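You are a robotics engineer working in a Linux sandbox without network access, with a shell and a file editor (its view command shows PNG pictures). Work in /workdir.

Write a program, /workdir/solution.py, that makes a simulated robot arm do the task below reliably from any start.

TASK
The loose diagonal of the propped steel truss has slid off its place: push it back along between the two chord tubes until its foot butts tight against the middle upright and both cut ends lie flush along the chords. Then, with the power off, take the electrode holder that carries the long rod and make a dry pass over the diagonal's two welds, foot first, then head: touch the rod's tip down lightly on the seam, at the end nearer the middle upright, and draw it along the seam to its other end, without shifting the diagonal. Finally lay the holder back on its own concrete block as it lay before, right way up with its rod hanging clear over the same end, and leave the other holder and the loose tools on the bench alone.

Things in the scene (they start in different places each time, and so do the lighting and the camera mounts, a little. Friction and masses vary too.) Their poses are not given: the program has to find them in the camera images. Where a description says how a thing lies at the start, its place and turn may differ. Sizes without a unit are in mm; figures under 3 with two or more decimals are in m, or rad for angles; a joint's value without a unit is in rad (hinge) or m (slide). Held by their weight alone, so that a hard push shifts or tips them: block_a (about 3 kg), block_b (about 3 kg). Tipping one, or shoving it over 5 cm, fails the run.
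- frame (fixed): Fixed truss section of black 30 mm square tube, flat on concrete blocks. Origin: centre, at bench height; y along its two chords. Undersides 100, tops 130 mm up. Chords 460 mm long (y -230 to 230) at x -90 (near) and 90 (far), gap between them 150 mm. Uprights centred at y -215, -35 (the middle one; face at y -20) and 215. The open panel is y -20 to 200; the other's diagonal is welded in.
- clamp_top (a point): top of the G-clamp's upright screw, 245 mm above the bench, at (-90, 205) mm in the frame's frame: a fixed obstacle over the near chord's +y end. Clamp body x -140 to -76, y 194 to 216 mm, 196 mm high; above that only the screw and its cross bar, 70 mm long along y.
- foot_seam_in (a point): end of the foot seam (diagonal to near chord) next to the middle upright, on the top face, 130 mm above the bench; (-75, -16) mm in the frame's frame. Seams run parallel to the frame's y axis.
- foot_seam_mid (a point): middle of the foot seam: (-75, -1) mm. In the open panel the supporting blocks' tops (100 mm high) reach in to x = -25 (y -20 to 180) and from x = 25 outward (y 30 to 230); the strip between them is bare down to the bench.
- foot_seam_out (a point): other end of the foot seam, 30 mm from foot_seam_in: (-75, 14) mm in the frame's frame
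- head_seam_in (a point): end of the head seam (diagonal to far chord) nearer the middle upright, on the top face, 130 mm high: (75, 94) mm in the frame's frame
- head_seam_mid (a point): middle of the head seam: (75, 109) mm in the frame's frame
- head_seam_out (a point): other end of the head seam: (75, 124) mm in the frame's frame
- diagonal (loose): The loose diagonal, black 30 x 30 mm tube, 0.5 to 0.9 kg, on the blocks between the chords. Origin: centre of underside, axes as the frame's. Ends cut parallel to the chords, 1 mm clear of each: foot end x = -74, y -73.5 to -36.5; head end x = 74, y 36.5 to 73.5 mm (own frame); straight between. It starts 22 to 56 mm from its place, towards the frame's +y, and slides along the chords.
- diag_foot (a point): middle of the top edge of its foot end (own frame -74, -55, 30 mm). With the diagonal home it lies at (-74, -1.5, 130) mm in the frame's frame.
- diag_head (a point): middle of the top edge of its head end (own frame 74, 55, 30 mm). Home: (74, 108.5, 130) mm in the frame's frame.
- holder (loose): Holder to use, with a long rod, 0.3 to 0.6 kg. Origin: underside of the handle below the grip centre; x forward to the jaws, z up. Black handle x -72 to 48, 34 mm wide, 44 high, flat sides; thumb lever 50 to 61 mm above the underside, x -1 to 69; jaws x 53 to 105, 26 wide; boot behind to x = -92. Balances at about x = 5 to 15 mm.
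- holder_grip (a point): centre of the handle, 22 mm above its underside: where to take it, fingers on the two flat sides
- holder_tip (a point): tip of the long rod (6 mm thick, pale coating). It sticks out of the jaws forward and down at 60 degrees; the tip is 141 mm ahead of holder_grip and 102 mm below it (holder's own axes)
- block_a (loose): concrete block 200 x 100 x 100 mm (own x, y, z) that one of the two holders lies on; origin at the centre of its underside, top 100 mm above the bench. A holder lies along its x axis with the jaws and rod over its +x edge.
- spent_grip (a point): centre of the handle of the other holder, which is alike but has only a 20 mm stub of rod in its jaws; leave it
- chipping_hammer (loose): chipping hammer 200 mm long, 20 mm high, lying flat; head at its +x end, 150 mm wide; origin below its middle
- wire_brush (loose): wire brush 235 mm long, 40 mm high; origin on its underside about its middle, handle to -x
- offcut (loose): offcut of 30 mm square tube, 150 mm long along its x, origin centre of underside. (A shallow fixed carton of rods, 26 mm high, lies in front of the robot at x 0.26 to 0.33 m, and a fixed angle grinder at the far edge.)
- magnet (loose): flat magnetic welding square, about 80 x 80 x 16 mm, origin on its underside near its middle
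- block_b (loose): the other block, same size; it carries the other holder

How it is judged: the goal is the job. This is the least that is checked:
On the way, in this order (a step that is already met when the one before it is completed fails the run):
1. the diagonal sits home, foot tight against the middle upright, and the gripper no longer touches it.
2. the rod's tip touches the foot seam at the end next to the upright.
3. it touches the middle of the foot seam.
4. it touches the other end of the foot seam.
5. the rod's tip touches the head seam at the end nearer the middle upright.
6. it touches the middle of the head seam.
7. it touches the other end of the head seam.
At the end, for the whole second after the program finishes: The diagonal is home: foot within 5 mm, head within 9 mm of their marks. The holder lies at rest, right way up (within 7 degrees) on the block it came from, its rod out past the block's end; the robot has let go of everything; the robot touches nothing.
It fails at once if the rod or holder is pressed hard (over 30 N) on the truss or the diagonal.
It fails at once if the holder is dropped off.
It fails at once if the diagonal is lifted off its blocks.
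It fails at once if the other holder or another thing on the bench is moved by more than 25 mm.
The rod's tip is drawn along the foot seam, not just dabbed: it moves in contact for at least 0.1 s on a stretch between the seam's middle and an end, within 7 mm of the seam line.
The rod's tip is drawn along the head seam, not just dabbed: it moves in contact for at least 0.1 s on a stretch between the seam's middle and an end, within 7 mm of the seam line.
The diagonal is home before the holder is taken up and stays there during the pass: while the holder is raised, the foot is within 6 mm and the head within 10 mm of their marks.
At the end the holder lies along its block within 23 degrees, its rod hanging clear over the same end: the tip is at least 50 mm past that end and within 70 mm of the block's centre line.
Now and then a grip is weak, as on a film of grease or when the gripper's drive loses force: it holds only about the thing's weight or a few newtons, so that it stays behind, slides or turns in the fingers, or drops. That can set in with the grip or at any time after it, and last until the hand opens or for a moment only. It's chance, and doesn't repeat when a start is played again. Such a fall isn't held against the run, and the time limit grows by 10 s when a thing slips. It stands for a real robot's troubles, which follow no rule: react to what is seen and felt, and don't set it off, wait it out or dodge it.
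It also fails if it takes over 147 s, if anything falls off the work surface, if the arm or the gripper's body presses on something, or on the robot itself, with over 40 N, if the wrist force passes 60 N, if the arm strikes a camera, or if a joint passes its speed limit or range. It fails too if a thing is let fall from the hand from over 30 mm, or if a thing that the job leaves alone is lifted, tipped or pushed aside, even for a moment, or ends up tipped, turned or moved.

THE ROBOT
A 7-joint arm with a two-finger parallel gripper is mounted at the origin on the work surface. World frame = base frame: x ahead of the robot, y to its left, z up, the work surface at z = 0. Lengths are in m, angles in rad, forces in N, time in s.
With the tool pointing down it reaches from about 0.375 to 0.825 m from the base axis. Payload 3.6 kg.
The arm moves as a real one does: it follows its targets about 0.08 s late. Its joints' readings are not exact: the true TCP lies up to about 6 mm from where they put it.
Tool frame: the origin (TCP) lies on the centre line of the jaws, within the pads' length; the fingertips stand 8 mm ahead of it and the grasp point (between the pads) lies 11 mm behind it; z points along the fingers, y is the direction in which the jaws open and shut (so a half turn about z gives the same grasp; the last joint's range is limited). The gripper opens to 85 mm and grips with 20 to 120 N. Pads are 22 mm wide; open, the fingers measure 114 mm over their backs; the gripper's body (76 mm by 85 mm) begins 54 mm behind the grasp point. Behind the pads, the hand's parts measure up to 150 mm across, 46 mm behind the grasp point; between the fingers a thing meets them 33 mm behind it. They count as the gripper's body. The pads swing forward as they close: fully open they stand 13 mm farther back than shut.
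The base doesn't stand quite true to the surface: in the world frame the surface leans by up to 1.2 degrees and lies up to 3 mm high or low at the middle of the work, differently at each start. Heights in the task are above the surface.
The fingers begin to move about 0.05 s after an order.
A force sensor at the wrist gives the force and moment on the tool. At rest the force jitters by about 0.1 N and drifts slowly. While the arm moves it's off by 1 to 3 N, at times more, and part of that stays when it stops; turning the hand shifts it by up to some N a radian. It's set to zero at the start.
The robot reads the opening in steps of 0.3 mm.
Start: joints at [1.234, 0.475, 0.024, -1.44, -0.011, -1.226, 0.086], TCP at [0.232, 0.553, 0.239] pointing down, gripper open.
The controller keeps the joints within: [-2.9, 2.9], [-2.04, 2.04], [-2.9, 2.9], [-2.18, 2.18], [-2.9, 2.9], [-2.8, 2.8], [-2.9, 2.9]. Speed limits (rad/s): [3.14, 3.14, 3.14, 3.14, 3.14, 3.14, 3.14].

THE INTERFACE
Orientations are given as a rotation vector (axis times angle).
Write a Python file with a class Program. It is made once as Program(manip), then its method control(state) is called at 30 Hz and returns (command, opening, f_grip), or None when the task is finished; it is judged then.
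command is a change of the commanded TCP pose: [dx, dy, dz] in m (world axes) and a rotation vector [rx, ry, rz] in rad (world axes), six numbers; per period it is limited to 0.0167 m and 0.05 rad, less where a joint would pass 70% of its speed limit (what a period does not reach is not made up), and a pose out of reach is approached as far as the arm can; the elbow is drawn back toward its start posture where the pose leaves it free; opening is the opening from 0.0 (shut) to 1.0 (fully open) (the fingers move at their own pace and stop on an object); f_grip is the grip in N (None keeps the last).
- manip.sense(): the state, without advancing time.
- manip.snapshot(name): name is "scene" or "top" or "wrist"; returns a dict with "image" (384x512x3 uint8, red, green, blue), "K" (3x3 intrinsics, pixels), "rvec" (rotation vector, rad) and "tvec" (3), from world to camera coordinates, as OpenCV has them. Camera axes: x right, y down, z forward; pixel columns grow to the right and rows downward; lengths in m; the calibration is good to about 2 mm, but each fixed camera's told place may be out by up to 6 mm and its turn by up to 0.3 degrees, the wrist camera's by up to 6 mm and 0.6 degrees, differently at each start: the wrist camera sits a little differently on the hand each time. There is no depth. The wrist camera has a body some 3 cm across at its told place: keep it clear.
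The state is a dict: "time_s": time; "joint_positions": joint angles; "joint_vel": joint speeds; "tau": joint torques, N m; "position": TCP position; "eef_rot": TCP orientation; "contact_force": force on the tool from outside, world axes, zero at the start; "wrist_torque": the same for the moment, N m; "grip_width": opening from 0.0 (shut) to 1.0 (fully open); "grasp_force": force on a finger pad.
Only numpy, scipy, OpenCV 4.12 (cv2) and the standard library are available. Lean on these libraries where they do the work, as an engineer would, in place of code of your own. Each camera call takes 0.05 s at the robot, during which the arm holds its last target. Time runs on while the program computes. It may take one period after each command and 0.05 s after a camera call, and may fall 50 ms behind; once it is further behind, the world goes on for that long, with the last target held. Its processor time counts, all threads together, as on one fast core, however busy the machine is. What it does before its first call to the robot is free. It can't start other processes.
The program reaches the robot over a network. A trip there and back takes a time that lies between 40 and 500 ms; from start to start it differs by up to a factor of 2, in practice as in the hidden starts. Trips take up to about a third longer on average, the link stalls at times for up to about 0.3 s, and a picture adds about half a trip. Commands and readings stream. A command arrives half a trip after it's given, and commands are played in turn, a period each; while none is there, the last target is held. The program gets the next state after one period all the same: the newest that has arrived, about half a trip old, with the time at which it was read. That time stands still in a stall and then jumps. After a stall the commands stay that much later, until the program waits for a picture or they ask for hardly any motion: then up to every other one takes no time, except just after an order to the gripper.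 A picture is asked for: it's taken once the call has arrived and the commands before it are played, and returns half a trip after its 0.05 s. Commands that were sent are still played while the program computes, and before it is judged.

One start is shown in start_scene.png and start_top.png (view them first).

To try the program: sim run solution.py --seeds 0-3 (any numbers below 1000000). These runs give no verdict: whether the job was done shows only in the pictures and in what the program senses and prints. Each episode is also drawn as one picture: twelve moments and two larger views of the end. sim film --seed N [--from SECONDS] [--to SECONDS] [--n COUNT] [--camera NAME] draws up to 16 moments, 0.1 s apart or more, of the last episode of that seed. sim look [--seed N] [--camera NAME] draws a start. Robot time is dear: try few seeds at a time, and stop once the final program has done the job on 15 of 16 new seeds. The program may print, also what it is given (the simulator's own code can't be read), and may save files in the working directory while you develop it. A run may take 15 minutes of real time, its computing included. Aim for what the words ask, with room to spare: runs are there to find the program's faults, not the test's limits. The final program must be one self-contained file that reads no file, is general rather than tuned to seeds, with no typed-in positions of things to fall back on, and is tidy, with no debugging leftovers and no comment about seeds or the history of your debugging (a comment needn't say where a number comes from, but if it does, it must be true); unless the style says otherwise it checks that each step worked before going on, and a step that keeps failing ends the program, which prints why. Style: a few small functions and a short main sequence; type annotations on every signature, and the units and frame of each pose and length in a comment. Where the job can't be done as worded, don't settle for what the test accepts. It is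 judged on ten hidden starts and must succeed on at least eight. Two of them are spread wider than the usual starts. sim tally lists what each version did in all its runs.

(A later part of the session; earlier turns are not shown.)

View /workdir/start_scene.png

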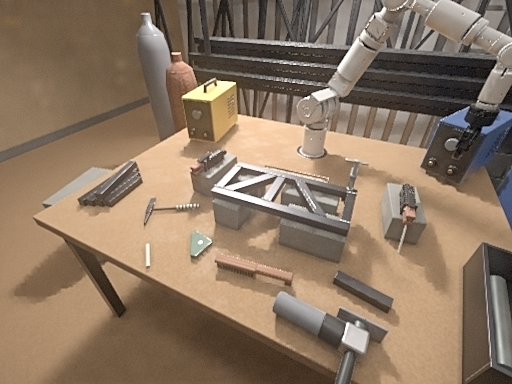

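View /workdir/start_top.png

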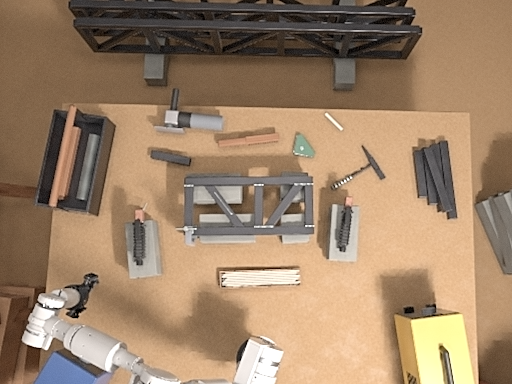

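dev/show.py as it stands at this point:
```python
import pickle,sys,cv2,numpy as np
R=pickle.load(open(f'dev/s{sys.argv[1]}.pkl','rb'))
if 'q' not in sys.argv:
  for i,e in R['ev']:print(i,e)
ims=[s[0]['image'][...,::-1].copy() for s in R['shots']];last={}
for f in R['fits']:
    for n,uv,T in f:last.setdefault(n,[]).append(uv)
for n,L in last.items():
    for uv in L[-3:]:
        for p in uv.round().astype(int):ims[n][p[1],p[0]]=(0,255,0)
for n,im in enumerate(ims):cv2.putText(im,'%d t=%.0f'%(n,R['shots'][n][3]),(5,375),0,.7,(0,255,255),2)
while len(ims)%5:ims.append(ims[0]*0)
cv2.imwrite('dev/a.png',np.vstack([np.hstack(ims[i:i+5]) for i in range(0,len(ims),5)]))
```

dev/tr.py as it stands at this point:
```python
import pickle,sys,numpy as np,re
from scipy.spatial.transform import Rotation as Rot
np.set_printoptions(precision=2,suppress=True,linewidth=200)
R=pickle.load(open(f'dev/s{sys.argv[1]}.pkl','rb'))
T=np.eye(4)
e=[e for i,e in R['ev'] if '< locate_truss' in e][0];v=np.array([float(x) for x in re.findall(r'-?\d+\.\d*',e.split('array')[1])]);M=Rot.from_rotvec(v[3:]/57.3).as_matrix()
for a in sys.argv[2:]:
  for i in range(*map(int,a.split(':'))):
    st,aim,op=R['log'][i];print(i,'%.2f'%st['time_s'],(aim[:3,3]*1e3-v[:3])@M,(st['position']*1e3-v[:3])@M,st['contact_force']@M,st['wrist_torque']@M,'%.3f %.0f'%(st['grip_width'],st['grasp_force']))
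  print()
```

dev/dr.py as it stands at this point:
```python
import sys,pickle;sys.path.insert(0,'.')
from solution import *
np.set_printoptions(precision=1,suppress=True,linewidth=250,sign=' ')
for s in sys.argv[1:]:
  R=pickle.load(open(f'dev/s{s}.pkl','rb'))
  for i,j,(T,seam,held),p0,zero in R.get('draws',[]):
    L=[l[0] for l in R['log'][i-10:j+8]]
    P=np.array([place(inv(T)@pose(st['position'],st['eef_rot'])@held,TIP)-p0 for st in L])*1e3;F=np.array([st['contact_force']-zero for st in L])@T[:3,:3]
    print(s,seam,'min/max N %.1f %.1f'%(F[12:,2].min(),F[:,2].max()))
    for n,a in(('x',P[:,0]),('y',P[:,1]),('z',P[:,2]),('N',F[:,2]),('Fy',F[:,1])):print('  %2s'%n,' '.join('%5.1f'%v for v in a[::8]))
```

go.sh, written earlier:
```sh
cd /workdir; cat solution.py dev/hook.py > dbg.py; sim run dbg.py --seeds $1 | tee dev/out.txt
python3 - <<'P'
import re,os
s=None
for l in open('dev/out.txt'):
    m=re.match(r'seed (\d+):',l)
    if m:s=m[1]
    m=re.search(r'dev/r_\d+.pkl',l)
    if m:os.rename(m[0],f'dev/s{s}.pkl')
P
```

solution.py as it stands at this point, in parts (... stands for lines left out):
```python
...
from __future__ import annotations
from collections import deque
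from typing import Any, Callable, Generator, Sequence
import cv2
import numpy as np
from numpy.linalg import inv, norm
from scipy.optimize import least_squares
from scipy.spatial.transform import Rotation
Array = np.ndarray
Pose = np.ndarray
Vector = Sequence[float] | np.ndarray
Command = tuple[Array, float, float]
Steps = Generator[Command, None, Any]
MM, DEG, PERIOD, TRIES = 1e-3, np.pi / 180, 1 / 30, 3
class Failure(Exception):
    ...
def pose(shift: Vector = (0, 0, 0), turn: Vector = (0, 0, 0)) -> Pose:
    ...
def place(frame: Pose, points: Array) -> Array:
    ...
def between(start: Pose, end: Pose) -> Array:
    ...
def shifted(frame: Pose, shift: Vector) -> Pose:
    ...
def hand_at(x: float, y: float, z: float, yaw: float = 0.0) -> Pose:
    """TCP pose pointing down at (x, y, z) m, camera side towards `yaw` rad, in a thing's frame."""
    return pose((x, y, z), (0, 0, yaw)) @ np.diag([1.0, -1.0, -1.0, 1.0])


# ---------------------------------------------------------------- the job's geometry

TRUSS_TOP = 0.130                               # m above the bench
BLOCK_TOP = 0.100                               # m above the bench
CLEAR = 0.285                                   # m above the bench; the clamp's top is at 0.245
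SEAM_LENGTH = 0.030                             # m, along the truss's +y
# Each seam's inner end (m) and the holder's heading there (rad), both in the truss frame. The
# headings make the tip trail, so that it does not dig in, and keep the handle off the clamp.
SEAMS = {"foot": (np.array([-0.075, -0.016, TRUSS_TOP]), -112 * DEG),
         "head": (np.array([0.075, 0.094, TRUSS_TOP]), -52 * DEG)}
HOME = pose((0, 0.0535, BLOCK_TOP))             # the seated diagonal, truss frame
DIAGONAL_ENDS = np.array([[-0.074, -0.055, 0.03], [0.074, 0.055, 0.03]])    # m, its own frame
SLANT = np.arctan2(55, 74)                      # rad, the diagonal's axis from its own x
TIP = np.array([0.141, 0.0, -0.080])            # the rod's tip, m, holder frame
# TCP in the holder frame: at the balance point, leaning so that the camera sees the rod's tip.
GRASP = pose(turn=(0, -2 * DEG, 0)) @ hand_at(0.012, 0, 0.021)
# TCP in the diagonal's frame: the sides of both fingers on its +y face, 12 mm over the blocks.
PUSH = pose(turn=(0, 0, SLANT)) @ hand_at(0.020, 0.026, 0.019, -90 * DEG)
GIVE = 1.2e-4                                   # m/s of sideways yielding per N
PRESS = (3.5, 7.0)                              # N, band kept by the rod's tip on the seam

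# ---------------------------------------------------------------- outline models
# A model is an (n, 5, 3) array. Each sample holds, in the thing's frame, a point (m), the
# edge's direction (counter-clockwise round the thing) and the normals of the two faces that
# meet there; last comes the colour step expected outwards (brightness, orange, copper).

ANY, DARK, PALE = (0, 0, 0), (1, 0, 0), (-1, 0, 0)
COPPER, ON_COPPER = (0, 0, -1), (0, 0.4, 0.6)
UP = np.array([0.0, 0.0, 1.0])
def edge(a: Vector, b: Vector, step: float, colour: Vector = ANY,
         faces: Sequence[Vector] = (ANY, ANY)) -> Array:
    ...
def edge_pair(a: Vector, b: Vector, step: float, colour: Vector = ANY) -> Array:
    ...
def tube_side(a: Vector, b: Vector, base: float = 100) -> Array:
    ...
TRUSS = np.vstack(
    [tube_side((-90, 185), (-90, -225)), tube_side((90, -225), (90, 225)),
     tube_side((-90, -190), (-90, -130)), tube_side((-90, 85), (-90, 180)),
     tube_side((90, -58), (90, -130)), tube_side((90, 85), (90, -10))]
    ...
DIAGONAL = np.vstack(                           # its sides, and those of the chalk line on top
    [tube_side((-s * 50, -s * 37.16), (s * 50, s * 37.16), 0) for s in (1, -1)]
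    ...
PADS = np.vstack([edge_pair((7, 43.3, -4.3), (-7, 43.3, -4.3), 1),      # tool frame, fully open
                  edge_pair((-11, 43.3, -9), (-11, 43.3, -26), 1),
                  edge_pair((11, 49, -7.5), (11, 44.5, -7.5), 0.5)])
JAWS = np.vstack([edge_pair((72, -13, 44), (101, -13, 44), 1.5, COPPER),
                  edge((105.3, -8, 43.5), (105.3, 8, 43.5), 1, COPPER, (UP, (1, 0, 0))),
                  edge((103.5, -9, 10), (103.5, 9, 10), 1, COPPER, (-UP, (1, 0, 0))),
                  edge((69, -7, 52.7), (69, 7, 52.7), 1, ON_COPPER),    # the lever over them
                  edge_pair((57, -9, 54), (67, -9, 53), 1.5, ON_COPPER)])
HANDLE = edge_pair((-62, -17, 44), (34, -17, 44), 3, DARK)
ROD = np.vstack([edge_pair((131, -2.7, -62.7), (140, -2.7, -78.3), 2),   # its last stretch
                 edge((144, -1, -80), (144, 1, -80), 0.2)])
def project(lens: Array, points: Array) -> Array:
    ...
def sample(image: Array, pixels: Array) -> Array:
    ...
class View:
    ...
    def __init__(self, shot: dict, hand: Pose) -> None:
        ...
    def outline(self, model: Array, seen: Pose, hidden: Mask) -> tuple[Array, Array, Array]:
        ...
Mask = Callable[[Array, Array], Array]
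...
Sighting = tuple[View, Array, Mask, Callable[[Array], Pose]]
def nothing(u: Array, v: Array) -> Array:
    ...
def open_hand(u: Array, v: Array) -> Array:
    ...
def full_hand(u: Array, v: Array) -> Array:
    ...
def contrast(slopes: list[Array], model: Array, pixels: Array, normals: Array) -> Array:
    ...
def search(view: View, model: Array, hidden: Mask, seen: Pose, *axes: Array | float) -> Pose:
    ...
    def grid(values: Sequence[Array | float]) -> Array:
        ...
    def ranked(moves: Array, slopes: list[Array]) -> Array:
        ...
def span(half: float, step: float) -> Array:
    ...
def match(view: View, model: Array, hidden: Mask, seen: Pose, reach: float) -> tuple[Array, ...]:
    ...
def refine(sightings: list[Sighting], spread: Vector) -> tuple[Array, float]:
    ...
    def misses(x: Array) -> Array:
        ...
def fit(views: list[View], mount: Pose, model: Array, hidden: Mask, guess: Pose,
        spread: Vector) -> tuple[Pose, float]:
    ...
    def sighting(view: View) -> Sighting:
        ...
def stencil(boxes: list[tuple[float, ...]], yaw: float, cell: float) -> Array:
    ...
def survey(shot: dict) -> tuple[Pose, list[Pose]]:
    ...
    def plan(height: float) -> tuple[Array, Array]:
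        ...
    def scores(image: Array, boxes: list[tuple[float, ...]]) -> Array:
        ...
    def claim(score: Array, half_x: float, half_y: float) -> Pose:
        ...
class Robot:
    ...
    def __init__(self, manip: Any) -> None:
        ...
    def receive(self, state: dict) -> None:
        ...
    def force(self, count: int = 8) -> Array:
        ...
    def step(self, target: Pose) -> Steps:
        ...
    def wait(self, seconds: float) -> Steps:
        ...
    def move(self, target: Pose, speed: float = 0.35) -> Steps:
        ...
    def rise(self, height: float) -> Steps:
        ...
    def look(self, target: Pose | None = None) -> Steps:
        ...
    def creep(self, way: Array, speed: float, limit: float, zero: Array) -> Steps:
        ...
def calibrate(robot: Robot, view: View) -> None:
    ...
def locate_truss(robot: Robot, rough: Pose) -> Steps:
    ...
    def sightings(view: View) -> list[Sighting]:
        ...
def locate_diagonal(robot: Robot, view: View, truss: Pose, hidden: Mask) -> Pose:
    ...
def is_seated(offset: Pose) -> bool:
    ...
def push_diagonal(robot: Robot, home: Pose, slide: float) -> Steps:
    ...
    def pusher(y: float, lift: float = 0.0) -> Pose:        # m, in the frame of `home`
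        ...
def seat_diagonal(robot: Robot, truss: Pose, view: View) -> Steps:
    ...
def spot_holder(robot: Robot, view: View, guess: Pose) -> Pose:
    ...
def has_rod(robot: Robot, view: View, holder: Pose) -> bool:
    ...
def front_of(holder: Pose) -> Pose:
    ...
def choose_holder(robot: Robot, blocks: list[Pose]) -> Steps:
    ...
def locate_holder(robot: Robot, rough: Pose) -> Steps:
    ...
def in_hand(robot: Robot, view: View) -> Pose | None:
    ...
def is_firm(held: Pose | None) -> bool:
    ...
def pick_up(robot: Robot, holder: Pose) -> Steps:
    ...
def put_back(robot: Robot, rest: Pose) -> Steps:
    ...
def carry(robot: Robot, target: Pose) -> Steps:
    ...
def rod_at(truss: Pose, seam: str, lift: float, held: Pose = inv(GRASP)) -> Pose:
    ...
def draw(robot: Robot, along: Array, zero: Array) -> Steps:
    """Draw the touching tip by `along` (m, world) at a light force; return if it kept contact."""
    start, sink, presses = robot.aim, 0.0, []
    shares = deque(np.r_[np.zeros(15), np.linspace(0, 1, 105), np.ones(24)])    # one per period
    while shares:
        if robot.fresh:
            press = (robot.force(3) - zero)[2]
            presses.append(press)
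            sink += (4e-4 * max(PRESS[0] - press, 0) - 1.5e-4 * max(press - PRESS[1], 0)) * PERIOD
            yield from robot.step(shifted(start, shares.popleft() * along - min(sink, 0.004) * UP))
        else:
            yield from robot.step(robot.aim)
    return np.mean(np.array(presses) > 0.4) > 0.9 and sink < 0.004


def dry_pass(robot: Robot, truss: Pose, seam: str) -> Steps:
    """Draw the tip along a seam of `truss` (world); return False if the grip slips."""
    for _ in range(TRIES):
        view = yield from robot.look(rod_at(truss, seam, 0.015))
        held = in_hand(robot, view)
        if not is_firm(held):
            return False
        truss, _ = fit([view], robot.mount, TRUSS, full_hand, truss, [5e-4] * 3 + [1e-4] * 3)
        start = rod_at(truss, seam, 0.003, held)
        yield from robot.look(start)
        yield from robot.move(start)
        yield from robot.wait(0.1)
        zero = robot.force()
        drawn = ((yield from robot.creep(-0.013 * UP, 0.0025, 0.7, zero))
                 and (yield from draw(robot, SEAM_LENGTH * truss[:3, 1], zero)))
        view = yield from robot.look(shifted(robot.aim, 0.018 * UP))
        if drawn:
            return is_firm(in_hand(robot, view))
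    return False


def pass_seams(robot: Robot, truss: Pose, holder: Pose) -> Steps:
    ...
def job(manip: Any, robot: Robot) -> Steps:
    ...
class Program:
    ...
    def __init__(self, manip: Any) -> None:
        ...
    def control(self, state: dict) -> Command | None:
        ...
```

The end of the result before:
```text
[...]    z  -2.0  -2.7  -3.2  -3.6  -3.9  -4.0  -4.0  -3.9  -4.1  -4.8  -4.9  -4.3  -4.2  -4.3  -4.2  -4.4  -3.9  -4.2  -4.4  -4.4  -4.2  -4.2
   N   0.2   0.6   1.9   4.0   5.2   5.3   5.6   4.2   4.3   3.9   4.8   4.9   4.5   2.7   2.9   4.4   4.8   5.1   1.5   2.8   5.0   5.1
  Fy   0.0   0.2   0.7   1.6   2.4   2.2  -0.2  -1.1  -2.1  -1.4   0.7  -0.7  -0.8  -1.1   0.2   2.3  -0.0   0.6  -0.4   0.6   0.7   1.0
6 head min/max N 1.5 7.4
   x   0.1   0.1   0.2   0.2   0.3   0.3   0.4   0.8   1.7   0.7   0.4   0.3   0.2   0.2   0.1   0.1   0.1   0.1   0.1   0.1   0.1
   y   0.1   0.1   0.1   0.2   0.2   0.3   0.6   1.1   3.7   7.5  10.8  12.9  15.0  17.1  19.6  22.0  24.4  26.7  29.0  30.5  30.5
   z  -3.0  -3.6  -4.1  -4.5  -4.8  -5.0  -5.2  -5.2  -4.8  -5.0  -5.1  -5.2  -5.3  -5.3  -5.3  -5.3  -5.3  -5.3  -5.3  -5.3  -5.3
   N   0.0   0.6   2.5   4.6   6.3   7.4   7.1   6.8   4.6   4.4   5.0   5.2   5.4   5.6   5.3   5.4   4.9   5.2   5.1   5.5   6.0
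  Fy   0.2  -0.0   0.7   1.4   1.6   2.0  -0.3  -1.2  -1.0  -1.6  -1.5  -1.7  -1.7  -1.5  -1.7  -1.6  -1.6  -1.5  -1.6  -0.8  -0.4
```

```bash
cd /workdir; python3 dev/show.py 5 | grep -E "in_hand|draw|diag|holder " | cut -c1-150; python3 - <<'E'
import pickle,cv2,numpy as np
R=pickle.load(open('dev/s5.pkl','rb'))
print([(n,round(s[3])) for n,s in enumerate(R['shots'])])
ims=[cv2.resize(R['shots'][n][0]['image'][:160,136:376,::-1],None,fx=4,fy=4,interpolation=cv2.INTER_CUBIC) for n in (10,11,13,14)]
ims2=[cv2.resize(R['shots'][4][0]['image'][60:220,a:a+240,::-1],None,fx=4,fy=4,interpolation=cv2.INTER_CUBIC) for a in (60,220)]
cv2.imwrite('dev/a.png',np.vstack([np.hstack(ims[:2]),np.hstack(ims[2:]),np.hstack(ims2)]))
E
python3 dev/tr.py 5 1330:1490:5 | cut -c1-125
```

View /workdir/dev/a.png

```text
59 4.1 spot_holder [405.28 449.48 104.05   0.04  -0.24  24.59]
153 9.3 locate_diagonal [-0.   35.48  0.01 -0.   -0.    0.16]
153 9.3 > push_diagonal
471 22.2 < push_diagonal None
490 22.8 locate_diagonal [ 0.   -0.79  0.01 -0.   -0.   -1.  ]
564 26.2 spot_holder [ 398.19 -303.59   91.26   -0.01   -0.17   -8.32]
586 27.9 < locate_holder [ 397.79 -303.77   86.24   -0.03   -0.39   -8.36]
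687 33.2 in_hand (array([ 1.08, -0.32,  0.81,  0.12, -0.35,  0.21]), array([1.56, 0.38, 1.68]))
832 39.0 in_hand (array([ 1.83, -0.33,  1.7 ,  0.12, -0.9 ,  0.22]), array([3.06, 0.39, 3.92]))
958 45.2 > draw
1110 50.2 < draw True
1126 50.8 in_hand (array([ 1.54, -0.52,  1.13,  0.11, -0.57,  0.25]), array([2.32, 0.24, 2.54]))
1174 53.4 in_hand (array([ 1.54, -0.42,  0.81,  0.09, -0.84,  0.16]), array([2.7 , 0.09, 2.88]))
1319 60.4 > draw
1479 65.6 < draw False
1515 67.6 in_hand (array([ 1.55, -0.44,  0.95,  0.09, -0.74,  0.19]), array([2.58, 0.14, 2.79]))
1656 74.3 > draw
1808 79.4 < draw False
1844 81.4 in_hand (array([ 1.42, -0.42,  0.7 ,  0.1 , -0.7 ,  0.18]), array([2.39, 0.17, 2.43]))
1991 88.4 > draw
2143 93.5 < draw True
2159 93.9 in_hand (array([ 1.33, -0.43,  0.84,  0.1 , -0.61,  0.18]), array([2.17, 0.13, 2.35]))
2283 99.2 in_hand (array([ 1.26, -0.35,  0.42,  0.06, -0.52,  0.19]), array([1.98, 0.22, 1.7 ]))
2483 108.0 spot_holder [ 398.78 -305.05   89.38   -0.04   -0.57   -8.57]
2507 109.9 < locate_holder [ 398.36 -305.26   87.25   -0.04   -0.33   -8.6 ]
[(0, 4), (1, 7), (2, 9), (3, 12), (4, 23), (5, 26), (6, 28), (7, 30), (8, 33), (9, 39), (10, 41), (11, 51), (12, 53), (13, 55), (14, 66), (15, 68), (16, 69), (17, 80), (18, 81), (19, 83), (20, 94), (21, 99), (22, 102), (23, 108), (24, 110)]
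1330 60.71 [ -7.59 198.23 221.63] [ -7.8  198.06 223.03] [ 1.22 -0.96 -0.59] [-0.26 -0.19 -0.11] 0.383 120
1335 60.93 [ -7.59 198.23 221.63] [ -7.92 198.03 222.7 ] [ 0.74 -0.88  1.42] [-0.33 -0.25 -0.08] 0.383 120
1340 61.09 [ -7.59 199.39 221.63] [ -7.97 198.02 222.45] [ 0.29 -0.3   2.73] [-0.4  -0.29 -0.09] 0.383 120
1345 61.19 [ -7.59 200.25 221.63] [ -8.   198.   222.32] [ 0.52 -0.16  3.49] [-0.4  -0.31 -0.09] 0.383 120
1350 61.31 [ -7.59 201.41 221.64] [ -8.02 198.   222.19] [ 0.27 -0.1   4.19] [-0.42 -0.32 -0.1 ] 0.383 120
1355 61.60 [ -7.59 202.85 221.68] [ -7.99 198.   221.98] [-0.34  0.36  5.91] [-0.52 -0.32 -0.12] 0.383 121
1360 61.77 [ -7.59 204.29 221.75] [ -8.11 198.07 221.79] [-0.55 -0.    6.35] [-0.64 -0.43 -0.1 ] 0.383 121
1365 61.92 [ -7.59 205.74 221.84] [ -7.84 198.53 221.54] [-1.06 -2.04  6.66] [-1.27 -0.17 -0.41] 0.383 121
1370 61.98 [ -7.59 206.32 221.88] [ -7.78 198.62 221.49] [-0.98 -2.04  6.88] [-1.32 -0.18 -0.43] 0.383 121
1375 62.27 [ -7.59 207.76 221.95] [ -7.26 199.34 221.36] [-0.92 -2.93  5.03] [-1.4  -0.11 -0.5 ] 0.383 121
1380 62.44 [ -7.59 209.2  221.98] [ -6.2  200.28 221.4 ] [ 2.07 -3.32  3.09] [-1.34 -0.74 -0.21] 0.383 121
1385 62.56 [ -7.59 210.36 221.99] [ -5.08 200.8  221.76] [ 2.03 -2.2   3.51] [-0.97 -0.82 -0.07] 0.383 120
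1390 62.76 [ -7.59 211.8  221.99] [ -5.32 202.19 221.49] [ 3.15 -1.77  1.01] [-0.76 -0.54 -0.09] 0.383 120
1395 62.83 [ -7.59 212.66 221.99] [ -6.43 204.67 220.87] [ 4.05 -2.41 -0.56] [-0.75 -0.52 -0.1 ] 0.383 120
1400 63.10 [ -7.59 214.11 221.94] [ -8.85 208.62 221.09] [ 3.34 -3.89 -1.38] [-0.71 -0.61 -0.07] 0.383 120
1405 63.24 [ -7.59 215.55 221.8 ] [ -9.5  210.87 221.05] [ 2.47 -2.37 -3.16] [-0.32 -0.27 -0.09] 0.383 120
1410 63.42 [ -7.58 216.98 221.59] [-10.02 213.32 221.31] [ 2.07 -2.73 -3.04] [-0.22 -0.2  -0.08] 0.383 120
1415 63.62 [ -7.58 218.42 221.38] [ -9.86 215.49 221.53] [ 2.3  -2.41 -3.73] [-0.14 -0.11 -0.11] 0.383 120
1420 63.72 [ -7.58 219.28 221.23] [ -9.87 215.38 221.54] [ 1.99 -2.32 -3.75] [-0.16 -0.11 -0.11] 0.383 120
1425 63.88 [ -7.58 220.72 221.  ] [ -9.43 215.78 221.55] [ 1.57 -1.74 -3.87] [-0.13 -0.09 -0.1 ] 0.383 120
1430 64.08 [ -7.58 222.16 220.79] [ -8.97 216.27 221.22] [-0.72 -2.43 -3.02] [-0.33  0.47 -0.38] 0.383 120
1435 64.23 [ -7.58 223.6  220.61] [ -8.47 216.85 220.94] [-2.58 -2.35 -2.36] [-0.37  1.04 -0.61] 0.383 120
1440 64.44 [ -7.58 225.04 220.45] [ -8.2  217.31 220.72] [-3.34 -3.21 -2.45] [-0.63  1.26 -0.78] 0.383 120
1445 64.61 [ -7.58 226.48 220.29] [ -8.18 217.97 220.45] [-3.45 -3.74 -2.68] [-0.69  1.25 -0.79] 0.383 120
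1450 64.74 [ -7.58 227.92 220.12] [ -8.13 218.92 220.19] [-3.35 -3.72 -3.41] [-0.67  1.28 -0.8 ] 0.383 120
1455 64.89 [ -7.58 228.2  219.92] [ -8.08 220.04 219.96] [-3.28 -3.66 -3.27] [-0.69  1.29 -0.82] 0.383 120
1460 65.12 [ -7.58 228.2  219.71] [ -8.04 221.81 219.7 ] [-3.38 -3.84 -3.55] [-0.7   1.33 -0.82] 0.383 120
1465 65.26 [ -7.58 228.19 219.5 ] [ -8.01 222.9  219.55] [-3.25 -3.83 -3.51] [-0.7   1.34 -0.86] 0.383 120
1470 65.43 [ -7.58 228.19 219.28] [ -7.96 224.26 219.4 ] [-3.2  -3.95 -2.85] [-0.71  1.37 -0.86] 0.383 120
1475 65.52 [ -7.58 228.19 219.16] [ -7.99 225.04 219.29] [-3.41 -3.92 -3.56] [-0.72  1.36 -0.87] 0.383 120
1480 65.64 [ -7.58 228.22 220.79] [ -8.07 225.66 219.13] [-3.74 -3.96 -2.83] [-0.7   1.33 -0.85] 0.383 120
1485 65.94 [ -7.6  228.46 233.36] [ -8.22 225.92 218.99] [-2.75 -3.23 -2.57] [-0.57  1.12 -0.72] 0.383 120
```

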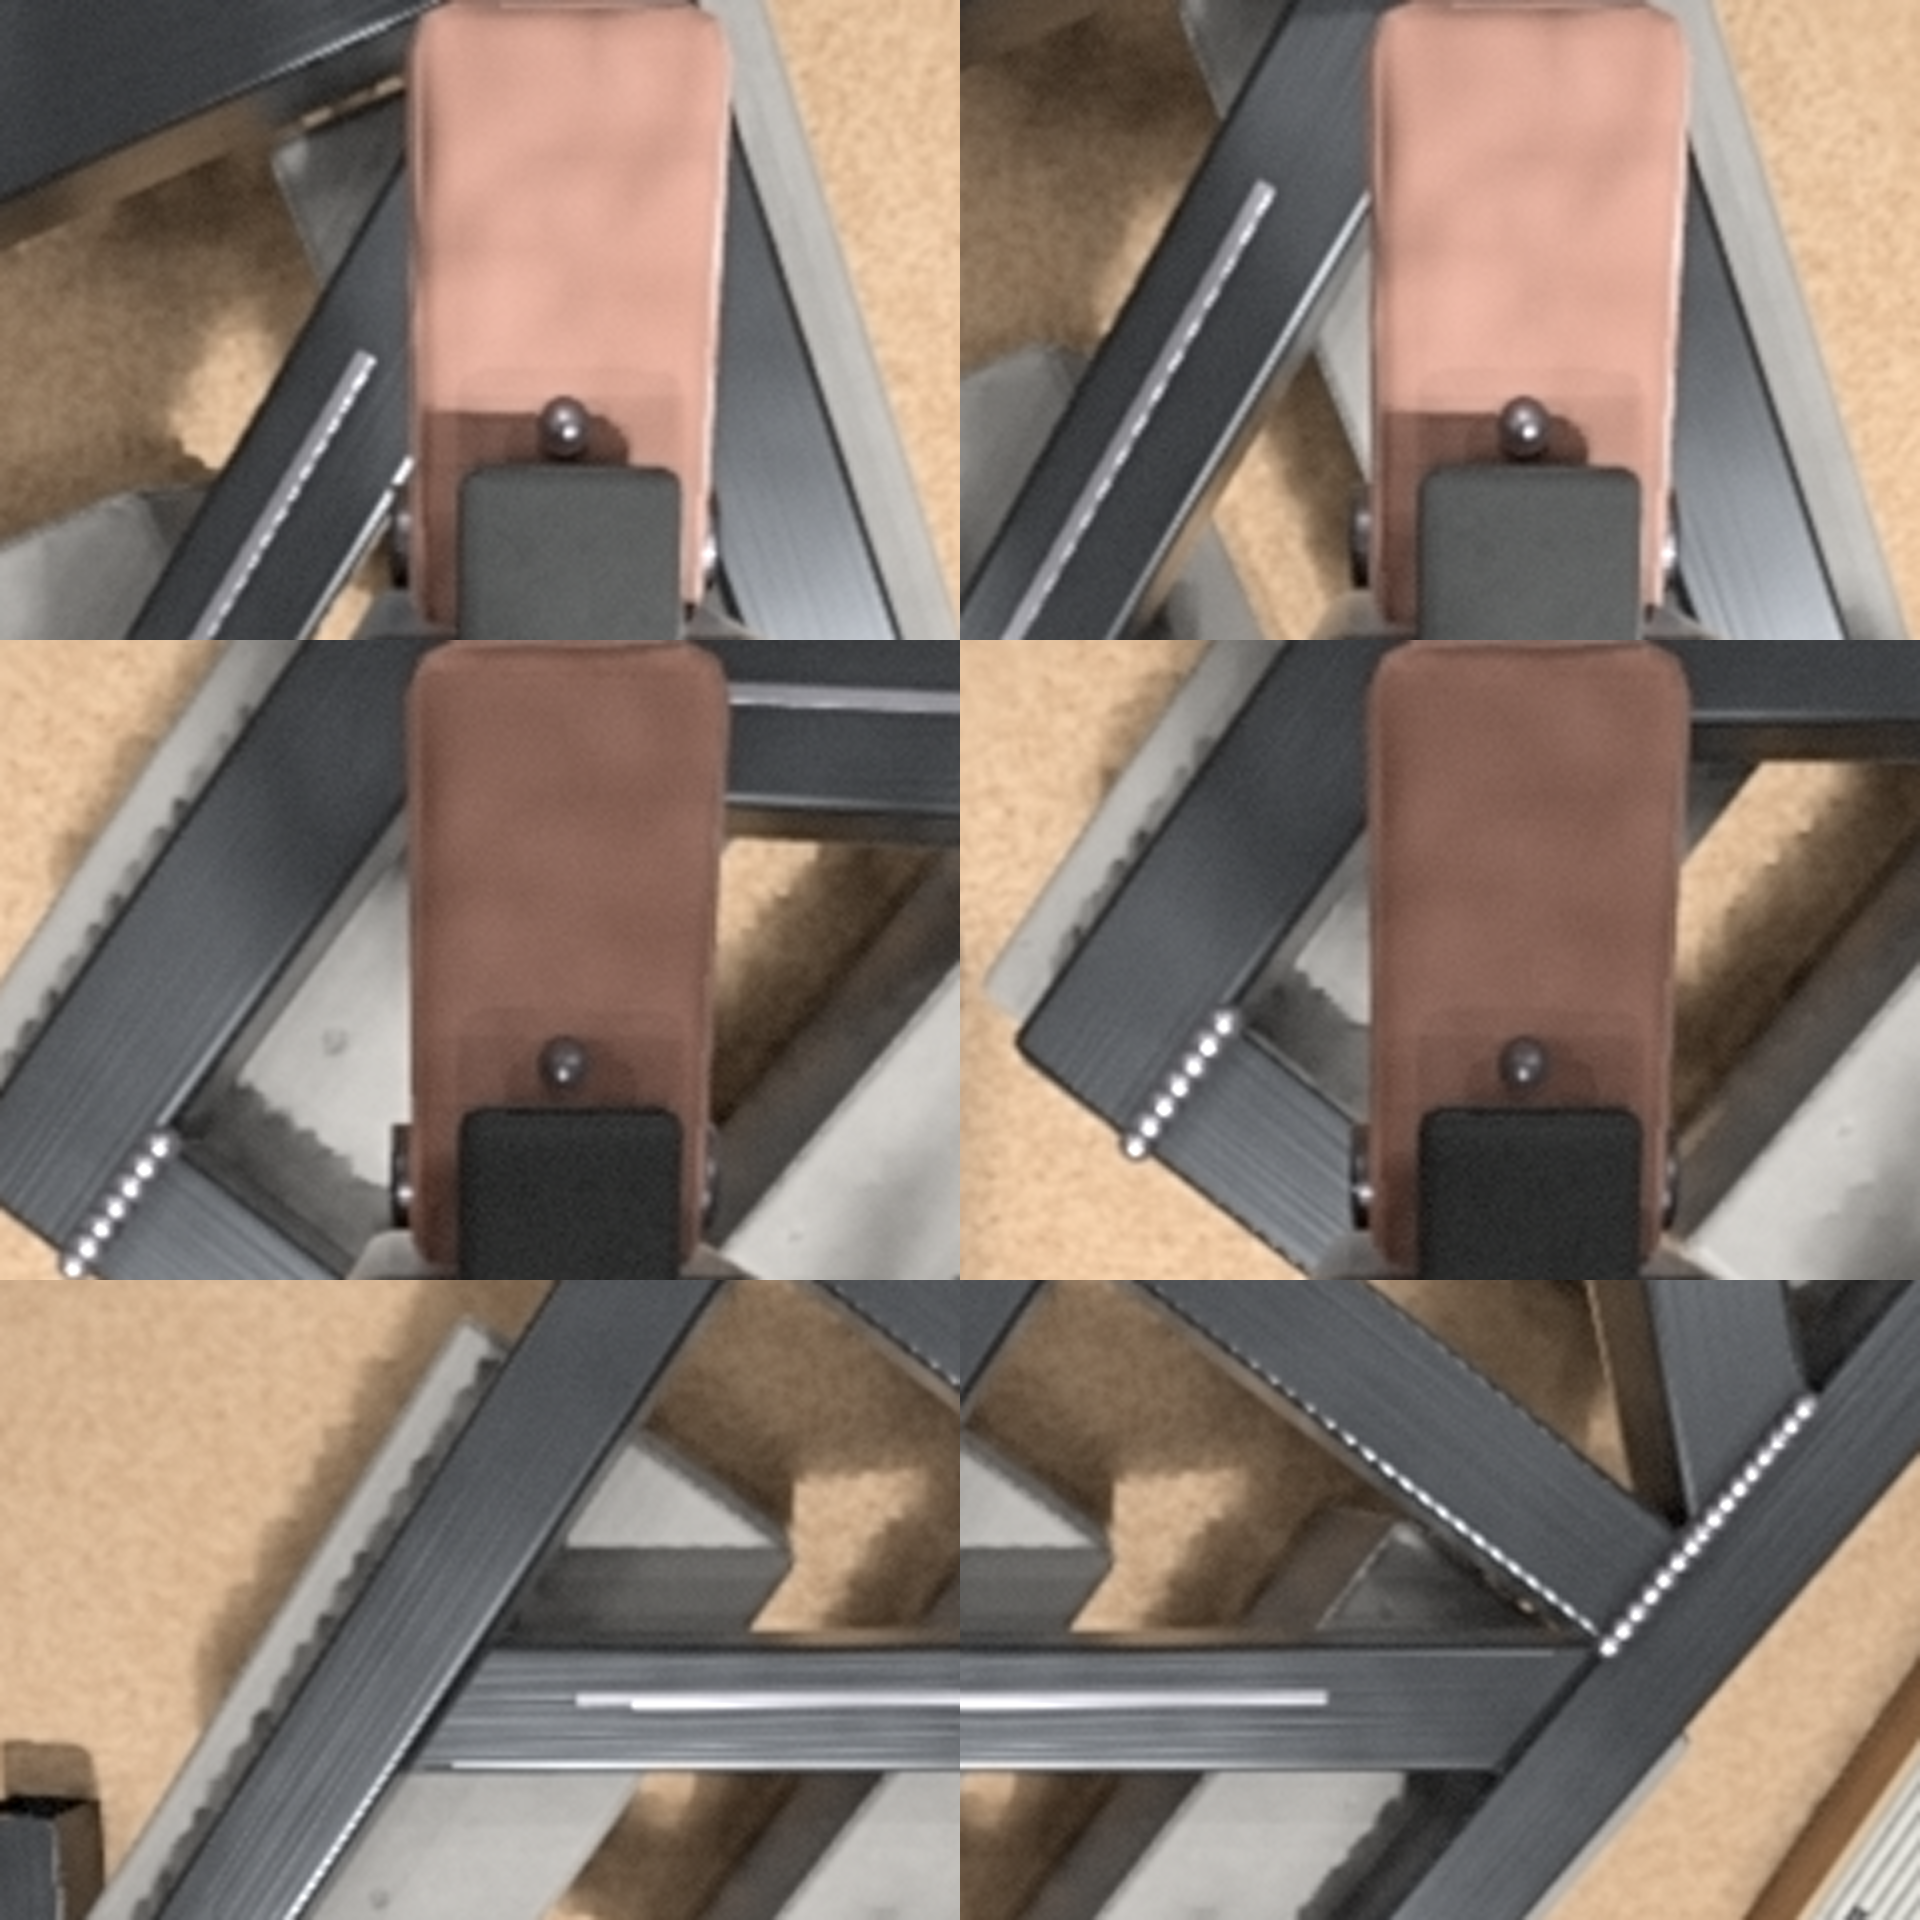

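```bash
cd /workdir; python3 - <<'E'
s=open('solution.py').read()
def rep(a,b,new):
    global s
    i=s.index(a);j=s.index(b,i);s=s[:i]+new+s[j:]
rep("JAWS = ","\n\n\n# ---",'''JAWS = np.vstack([edge_pair((72, -13, 41), (101, -13, 41), 1.5, COPPER),
                  edge((105.3, -8, 40.5), (105.3, 8, 40.5), 1, COPPER, (UP, (1, 0, 0))),
                  edge((103.5, -8, 7), (103.5, 8, 7), 1, COPPER, (-UP, (1, 0, 0))),
                  edge((69, -7, 50), (69, 7, 50), 1, ON_COPPER),        # the lever over them
                  edge_pair((57, -9, 51.5), (67, -9, 50), 1.5, ON_COPPER)])
HANDLE = edge_pair((-62, -17, 41), (34, -17, 41), 3, DARK)
ROD = np.vstack([edge_pair((131, -2.7, -62.7), (140, -2.7, -78.3), 2),   # its last stretch
                 edge((143, -1, -80), (143, 1, -80), 0.2)])''')
s=s.replace("pose(turn=(0, -2 * DEG, 0)) @ hand_at(0.012, 0, 0.021)","pose(turn=(0, -3 * DEG, 0)) @ hand_at(0.014, 0, 0.020)")
s=s.replace("np.array([-0.075, -0.016, TRUSS_TOP])","np.array([-0.0765, -0.016, TRUSS_TOP])").replace("np.array([0.075, 0.094, TRUSS_TOP])","np.array([0.0765, 0.094, TRUSS_TOP])")
s=s.replace("-0.013 * UP, 0.0025, 0.7","-0.009 * UP, 0.0014, 0.6").replace("rod_at(truss, seam, 0.003, held)","rod_at(truss, seam, 0.0035, held)").replace("PRESS = (3.5, 7.0)","PRESS = (2.2, 4.5)").replace("np.linspace(0, 1, 105)","np.linspace(0, 1, NDRAW)").replace("GIVE = ","NDRAW = 105\nGIVE = ")
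open('solution.py','w').write(s)
E
cat solution.py dev/hook.py > dbg.py; cat >> dbg.py <<'E'
_dp=dry_pass
TRIES=3
def dry_pass(robot,truss,seam):
    global NDRAW,PRESS,TRIES
    if seam=='foot': opts=[(105,-112),(50,-112),(200,-112)]
    else: opts=[(105,-52),(50,-52),(200,-52),(105,-80),(50,-80)]
    TRIES=1
    for NDRAW,h in opts:
        if robot.state['time_s']>125: break
        SEAMS[seam]=(SEAMS[seam][0],h*DEG);yield from _dp(robot,truss,seam)
    return True
E
sed -e 's#cat solution.py dev/hook.py > dbg.py; ##' dev/go.sh > dev/go2.sh; bash dev/go2.sh 4-5 | grep -v -E "drawn|dev/r"; python3 dev/dr.py 4 5 | grep -v Fy;  for s in 4 5; do python3 dev/show.py $s | grep -E "in_hand|holder " | cut -c1-150 | sed -n '1,6p;$p'; done
```

```text
seed 4: ran (143.6 s, 3.34 s of it while the program computed)
  peaks (forces smoothed over 0.04 s; joint_speed as a share of its limit): {'wrist_N': 18.06, 'joint_speed': 0.6}
  printed:
    done
seed 5: ran (146.09 s, 2.92 s of it while the program computed)
  peaks (forces smoothed over 0.04 s; joint_speed as a share of its limit): {'wrist_N': 33.7, 'joint_speed': 0.64}
  printed:
    done
2 run
4 foot min/max N 0.7 4.4
   x  -0.1  -0.1  -0.0   0.1   0.1   0.1  -0.0  -0.7  -0.0  -0.2   0.1   0.0  -0.1  -0.1  -0.1  -0.1  -0.1  -0.1  -0.1  -0.1  -0.1
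   y  -0.2  -0.2  -0.1  -0.1  -0.1  -0.2  -0.1   0.1   4.5   7.6   9.2  12.2  14.5  16.9  19.3  21.2  23.9  26.1  28.5  30.1  30.2
   z  -1.3  -1.7  -1.9  -2.2  -2.5  -2.5  -2.5  -2.3  -2.1  -2.4  -2.6  -2.7  -2.8  -2.8  -2.8  -2.9  -2.9  -2.8  -2.9  -2.8  -2.9
   N   0.4   0.5   1.4   2.3   3.9   4.4   3.0   2.4   1.1   2.4   2.9   3.1   3.0   3.4   3.5   3.3   3.7   3.4   3.4   3.7   3.6
4 foot min/max N 0.9 6.8
   x   0.6   0.7   0.7   0.7   0.7   0.8   0.2   0.7   0.4   0.4   0.5   0.6   0.6   0.5
   y  -0.8  -0.8  -0.8  -0.8  -0.8  -0.7  -0.3   6.5  11.4  18.5  21.1  24.7  29.3  29.6
   z  -1.4  -1.8  -2.0  -2.3  -2.5  -2.7  -2.8  -2.9  -2.8  -2.8  -2.7  -2.7  -2.7  -2.6
   N   0.3   0.4   1.6   2.7   3.4   4.8   3.6   3.7   2.7   3.3   3.0   2.8   2.4   2.7
4 foot min/max N 0.8 6.1
   x   1.1   1.1   1.1   1.2   1.2   1.2   1.2   1.0   0.5   0.8   0.7   0.9   1.1   1.3   1.0   0.9   1.0   1.0   1.0   1.1   1.1   1.1   1.1   1.1   1.1   1.1   1.1   1.1   1.1   1.1   1.1   1.1   1.1   1.1   1.1
   y  -3.2  -3.1  -3.1  -3.1  -3.1  -3.2  -3.2  -3.0  -3.1  -0.6   2.6   3.8   5.0   6.2   7.3   8.2   9.2  10.4  10.8  12.4  13.1  14.0  15.0  16.4  17.1  18.4  19.2  20.6  21.6  22.4  23.5  25.0  26.2  26.9  26.9
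   z  -1.5  -1.8  -2.1  -2.4  -2.6  -2.7  -3.1  -3.0  -2.7  -2.6  -2.6  -2.7  -2.8  -2.8  -2.8  -2.8  -2.7  -2.7  -2.7  -2.7  -2.7  -2.7  -2.7  -2.7  -2.7  -2.7  -2.7  -2.7  -2.7  -2.7  -2.7  -2.7  -2.7  -2.7  -2.7
   N   0.1   0.4   1.7   3.0   3.8   3.9   5.7   4.9   4.0   2.5   2.8   3.1   3.0   3.4   3.2   3.0   2.9   2.6   2.6   2.9   2.7   2.5   2.5   2.7   2.4   2.6   2.8   2.7   2.2   2.5   2.5   2.6   2.6   2.6   2.5
4 head min/max N 0.3 4.6
   x   0.6   0.6   0.6   0.6   0.7   0.6   0.5   1.5   2.1   0.9   0.6   0.6   0.6   0.6   0.5   0.5   0.5   0.5   0.7   0.6   0.6
   y  -1.9  -1.9  -1.8  -1.8  -1.8  -1.8  -1.6  -0.8   1.0   6.0   8.8  10.9  12.9  15.5  17.8  20.0  22.0  24.5  26.5  28.2  28.3
   z  -0.0  -0.3  -0.6  -0.8  -1.0  -1.1  -1.2  -1.4  -1.3  -1.3  -1.3  -1.4  -1.4  -1.4  -1.4  -1.4  -1.4  -1.4  -1.4  -1.4  -1.4
   N   0.0   0.1   1.5   2.7   3.3   4.1   3.2   4.0   3.5   3.2   3.3   2.9   3.5   3.3   3.3   3.3   3.3   3.1   2.9   3.1   3.2
4 head min/max N 0.9 6.7
   x   0.0   0.1   0.2   0.3   0.3   0.4   0.1   0.8   0.2  -0.4  -0.2  -0.1  -0.0  -0.0  -0.0
   y  -0.3  -0.3  -0.3  -0.4  -0.4  -0.5  -0.3   0.0  10.5  17.4  21.5  26.0  29.8  30.2  30.2
   z   0.1  -0.2  -0.4  -0.7  -0.9  -0.9  -1.7  -1.4  -1.4  -1.3  -1.2  -1.2  -1.2  -1.1  -1.1
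   N   0.2   0.4   1.1   2.6   3.5   3.6   5.6   4.2   3.2   3.4   2.8   2.6   2.7   2.7   2.9
4 head min/max N 1.0 7.7
   x   1.1   1.1   1.1   1.1   1.1   1.2   1.1   1.0   1.1   1.3   0.8   0.9   0.9   1.0   1.0   1.0   1.0   1.0   1.0   1.0   1.0   1.0   1.0   1.0   1.0   1.0   1.0   1.0   1.0   1.0   1.0   1.0   1.0   1.0   1.0
   y  -1.6  -1.6  -1.5  -1.4  -1.5  -1.6  -1.5  -1.5  -1.5  -0.3   3.9   5.7   6.8   7.8   8.9   9.8  11.2  11.7  12.5  13.9  14.8  16.2  17.4  18.2  18.9  20.1  21.2  22.4  23.1  24.5  25.6  26.3  27.9  28.6  28.6
   z  -0.2  -0.4  -0.7  -1.0  -1.2  -1.3  -1.9  -1.9  -1.8  -1.6  -1.5  -1.4  -1.4  -1.3  -1.3  -1.3  -1.3  -1.3  -1.3  -1.3  -1.3  -1.3  -1.3  -1.3  -1.3  -1.3  -1.3  -1.3  -1.3  -1.3  -1.3  -1.3  -1.3  -1.3  -1.3
   N   0.0   0.4   1.7   3.0   3.7   4.5   7.2   5.7   5.0   3.6   3.5   3.2   3.0   2.8   2.8   2.9   2.6   2.6   2.9   2.4   2.6   2.5   2.4   2.7   2.6   2.5   2.4   2.4   2.6   2.5   2.5   2.3   2.5   2.5   2.6
4 head min/max N -0.3 4.5
   x  -0.5  -0.4  -0.4  -0.4  -0.4  -0.3  -0.5  -0.1  -0.8  -1.1  -0.1   1.1  -0.0  -0.4  -0.4  -0.4  -0.4  -0.4  -0.4  -0.5  -0.5  -0.5
   y   1.5   1.5   1.6   1.6   1.6   1.6   1.6   4.5   6.7   8.6  10.0  11.1  15.7  18.5  20.2  22.9  25.2  27.5  29.8  31.6  31.7  31.7
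   z  -1.5  -1.9  -2.1  -2.3  -2.4  -2.5  -2.3  -1.6  -2.2  -2.6  -2.9  -3.0  -3.1  -3.2  -3.2  -3.2  -3.2  -3.3  -3.3  -3.3  -3.3  -3.2
   N   0.1   0.5   1.0   1.9   2.7   3.1   1.4   0.0   1.3   2.2   3.4   3.3   4.1   4.2   4.4   4.1   4.3   3.9   4.3   4.4   4.4   4.0
5 foot min/max N 1.2 8.1
   x   0.3   0.4   0.5   0.5   0.6   0.6   0.3   0.2  -0.2   0.8  -0.3  -0.6  -0.5  -0.1   0.1   0.1   0.1   0.1   0.1   0.1   0.1
   y   0.2   0.3   0.4   0.4   0.3   0.1   0.1   0.4   1.8   5.0  10.6  13.1  15.1  16.3  18.8  21.1  22.5  24.4  26.6  28.7  30.4
   z  -0.3  -0.6  -1.0  -1.1  -1.4  -1.6  -1.9  -2.1  -2.3  -2.1  -2.0  -2.0  -2.0  -1.9  -1.8  -1.8  -1.7  -1.7  -1.7  -1.7  -1.7
   N  -0.1   0.1   1.7   2.4   3.8   5.2   6.3   5.9   6.0   3.9   5.0   5.2   5.2   4.4   4.2   4.0   3.8   4.0   4.2   3.9   3.6
5 foot min/max N 1.0 8.2
   x  -0.1  -0.1  -0.1  -0.0   0.0  -0.0  -0.1  -0.5  -1.2   0.0  -0.2  -0.3  -0.3  -0.3  -0.8
   y  -0.5  -0.5  -0.5  -0.4  -0.4  -0.5  -0.7  -0.8   5.6  10.4  16.4  19.4  26.1  30.0  31.4
   z  -0.3  -0.8  -1.1  -1.3  -1.6  -1.6  -1.7  -2.0  -2.1  -2.0  -1.8  -1.8  -1.7  -1.7  -1.6
   N   0.2   0.4   1.9   3.0   4.4   5.2   5.9   6.8   5.1   4.0   3.9   3.9   3.2   3.2   3.1
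5 foot min/max N 0.9 8.3
   x   0.1  -0.1  -0.1  -0.0  -0.1  -0.1  -0.1  -0.1  -0.2  -1.8  -1.0  -0.5  -0.3  -0.1   0.0  -0.1  -0.1  -0.1  -0.1  -0.1  -0.1  -0.2  -0.1  -0.1  -0.1  -0.1  -0.1  -0.1  -0.1  -0.1  -0.1  -0.1  -0.1  -0.1
   y  -0.1  -0.3  -0.2  -0.2  -0.2  -0.4  -0.3  -0.2  -0.1   1.2   4.2   5.9   6.9   8.2   9.6  10.4  11.6  12.6  13.7  14.9  16.0  17.0  18.1  19.2  20.6  21.7  22.6  23.9  25.1  25.7  27.2  28.4  29.3  29.8
   z  -0.1  -0.8  -1.0  -1.2  -1.5  -1.6  -1.7  -2.1  -2.0  -2.0  -1.7  -1.6  -1.7  -1.7  -1.8  -1.7  -1.6  -1.6  -1.6  -1.6  -1.6  -1.6  -1.6  -1.6  -1.6  -1.6  -1.6  -1.6  -1.6  -1.6  -1.6  -1.6  -1.6  -1.6
   N  -0.1   0.5   1.6   2.1   4.1   4.4   5.0   7.2   6.1   4.9   3.4   3.1   3.2   3.6   3.6   3.3   3.2   2.8   2.8   3.0   2.7   2.6   2.8   2.8   2.8   3.0   3.0   2.7   2.7   2.4   2.7   2.7   2.7   2.9
5 head min/max N 1.0 7.5
   x  -0.4  -0.3  -0.3  -0.3  -0.2  -0.3  -0.3  -0.3   1.5   2.0  -0.1  -0.4  -0.4  -0.5  -0.6  -0.7  -0.5  -0.5  -0.5  -0.5  -0.4  -0.5
   y  -0.6  -0.5  -0.5  -0.4  -0.5  -0.4  -0.4  -0.1   1.1   1.9   6.5   9.6  11.3  13.6  15.7  18.0  20.1  22.6  25.3  27.8  29.5  29.7
   z  -2.9  -3.2  -3.4  -3.7  -3.8  -4.0  -4.3  -4.6  -4.3  -4.2  -4.3  -4.3  -4.4  -4.5  -4.5  -4.5  -4.5  -4.5  -4.4  -4.4  -4.4  -4.4
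   N   0.1  -0.0   1.2   2.9   3.9   5.1   6.2   6.6   4.1   4.2   4.3   4.1   4.3   4.6   4.6   5.0   4.4   4.8   4.5   4.7   4.7   4.6
5 head min/max N 1.2 8.2
   x   0.1   0.1   0.0   0.0   0.0   0.3   0.2   0.2   2.5   0.7  -0.2  -0.3  -0.1  -0.1
   y  -0.8  -0.8  -0.7  -0.7  -0.7  -0.7  -0.7  -0.4   3.0  11.6  18.6  23.6  28.5  29.7
   z  -2.8  -3.0  -3.4  -3.6  -3.9  -4.0  -4.2  -4.5  -4.2  -4.2  -4.2  -4.2  -4.2  -4.2
   N  -0.2  -0.3   1.9   3.1   4.2   4.8   6.2   6.5   4.1   4.0   3.8   4.1   3.7   3.6
5 head min/max N 1.1 10.1
   x   0.6   0.6   0.7   0.6   0.6   0.6   0.6   0.4   0.4   0.6   2.5   1.8   0.1  -0.1  -0.1   0.2   0.4   0.4   0.5   0.5   0.5   0.5   0.5   0.6   0.6   0.5   0.6   0.5   0.5   0.5   0.5   0.4   0.2  -0.0  -0.3
   y  -1.2  -1.2  -1.2  -1.1  -1.1  -1.1  -1.1  -1.0  -1.1  -1.2   1.0   2.2   5.8   7.6   9.0  10.0  10.8  11.6  12.9  14.2  15.3  16.6  17.2  18.3  19.3  20.6  22.0  22.9  23.9  25.4  26.1  27.4  28.9  30.1  30.5
   z  -2.9  -3.2  -3.5  -3.8  -4.1  -4.2  -4.3  -4.9  -4.9  -4.7  -4.3  -4.1  -4.1  -4.2  -4.2  -4.1  -4.0  -3.9  -3.9  -3.9  -3.8  -3.9  -3.8  -3.8  -3.8  -3.8  -3.8  -3.8  -3.8  -3.8  -3.8  -3.8  -3.8  -3.8  -3.8
   N  -0.1   0.3   1.8   3.6   5.1   5.7   6.5   9.3   8.8   7.5   4.1   3.8   3.6   4.1   4.2   3.5   3.0   2.9   2.6   2.5   2.5   2.6   2.9   2.6   2.6   2.5   2.5   2.6   2.6   2.5   2.6   2.7   2.2   2.5   2.6
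67 3.9 spot_holder [378.17 408.69 103.78   0.01  -0.19   1.89]
537 23.5 spot_holder [378.84 408.74 105.41   0.02  -0.33   1.52]
561 25.0 < locate_holder [377.63 408.38 101.47  -0.09   0.03   1.43]
662 29.7 in_hand (array([ 1.41, -0.16, -1.6 , -0.21, -0.33,  0.09]), array([ 1.87, -0.23, -0.8 ]))
816 35.6 in_hand (array([ 1.61, -0.15, -1.79, -0.13, -0.52,  0.11]), array([ 2.33, -0.05, -0.51]))
1107 46.9 in_hand (array([ 1.63, -0.19, -1.77, -0.2 , -0.46,  0.1 ]), array([ 2.27, -0.21, -0.63]))
3451 141.3 < locate_holder [377.67 410.61 100.8   -0.36  -0.1    1.63]
59 3.8 spot_holder [405.24 449.46 106.26   0.05  -0.24  24.66]
568 25.8 spot_holder [ 398.16 -303.53   94.58   -0.01   -0.14   -8.33]
590 27.5 < locate_holder [ 397.79 -303.35   89.92    0.51   -0.56   -8.33]
691 32.7 in_hand (array([ 0.47, -0.18,  2.11,  0.05,  0.53,  0.1 ]), array([-0.28,  0.13,  0.81]))
836 38.4 in_hand (array([ 0.37, -0.18,  3.51,  0.05,  0.64,  0.12]), array([-0.52,  0.19,  1.95]))
1148 50.9 in_hand (array([ 0.45, -0.44,  2.95,  0.04,  0.6 ,  0.18]), array([-0.4 ,  0.06,  1.47]))
3362 143.5 < locate_holder [ 397.67 -304.75   90.16    1.46   -0.63   -8.51]
```

```bash
cd /workdir; cat > dev/pk.py <<'E'
import sys,pickle,re;sys.path.insert(0,'.')
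from solution import *
np.set_printoptions(precision=1,suppress=True,linewidth=250)
for s in sys.argv[1:]:
    R=pickle.load(open(f'dev/s{s}.pkl','rb'));F=np.array([l[0]['contact_force'] for l in R['log']]);Q=np.array([l[0]['joint_positions'] for l in R['log']])
    ev=[(i,e.split()[2]) for i,e in R['ev'] if re.search(r'> (push_diagonal|pick_up|put_back|dry_pass|locate_holder)',e)]+[(len(F),'')]
    out=[]
    for (i,n),(j,_) in zip(ev,ev[1:]):
        if j>i:k=i+norm(F[i:j],axis=1).argmax();out.append(f'{n}@{k} {F[k]}')
    print(s,*out,sep=' | ');print('    qmin',Q.min(0),'qmax',Q.max(0))
E
python3 dev/pk.py 3 4 5 6
```

```text
3 | push_diagonal@445 [-3.9 17.   1.7] | locate_holder@541 [-0.1 -2.2  2. ] | pick_up@659 [ 0.3 -0.5 13.3] | dry_pass@821 [-2.1 -0.2 -7.8] | dry_pass@1514 [ 1.7 13.5 -5. ] | put_back@1693 [-5.4  6.2 24.9] | locate_holder@1765 [ 2.4 -1.2 -0.4]
    qmin [-0.6  0.1 -0.3 -1.8 -0.1 -1.5 -0.6] qmax [ 1.2  0.5  0.1 -1.3  0.1 -0.8  2.3]
4 | push_diagonal@436 [ 6.6 20.4 -1.7] | locate_holder@522 [-0.1  5.2 -0.3] | pick_up@642 [-4.6 -4.8 19.3] | dry_pass@793 [ 3.1  2.  -4.8] | dry_pass@1303 [4.5 3.  2.7] | dry_pass@1399 [ 4.6  4.  -3.6] | dry_pass@1866 [ 3.6  2.4 -4.6] | dry_pass@2241 [ 1.   4.4 -4.5] | dry_pass@2412 [ 2.2  5.3 -3.5] | dry_pass@3214 [ 2.5  3.6 -5.2] | put_back@3374 [-6.1 -1.4 15.8] | locate_holder@3413 [0.7 3.1 0.1]
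    qmin [ 0.3  0.3 -0.2 -1.8 -0.5 -2.1  0.1] qmax [ 1.2  1.   0.5 -0.1  0.1 -0.9  2.6]
5 | push_diagonal@450 [ 4.2 17.4 -1.4] | locate_holder@549 [ 3.5 -2.9  0.7] | pick_up@674 [-0.4 -0.  22.7] | dry_pass@819 [ 3.  -2.9 -5.1] | dry_pass@1358 [ 0.4 -5.7  0.3] | dry_pass@1608 [ 2.7 -2.   4.6] | dry_pass@1859 [ 1.3 -4.1 -4. ] | dry_pass@2298 [ 1.7 -2.4 -4.2] | dry_pass@3089 [-6.9 -7.5 -3. ] | put_back@3289 [-5.6  7.1 33.5] | locate_holder@3358 [ 7.5 -4.5 -1.7]
    qmin [-0.5  0.1 -0.2 -1.9 -0.1 -1.6 -0.5] qmax [ 1.2  0.6  0.2 -1.   0.1 -0.8  2.6]
6 | push_diagonal@469 [-1.9 14.3  0.3] | locate_holder@562 [ 0.4 -4.5 -0.9] | pick_up@675 [ 3.8  0.8 16.9] | dry_pass@1030 [ 0.2 -6.8 -3.7] | dry_pass@1474 [ 1.7 -5.1 -4.5] | put_back@1710 [-3.4  3.6 18.9] | locate_holder@1763 [ 1.6 -2.3  0.8]
    qmin [-0.6  0.2 -0.2 -1.7 -0.1 -1.6 -0.9] qmax [ 1.2  0.6  0.2 -1.2  0.1 -0.9  2.3]
```

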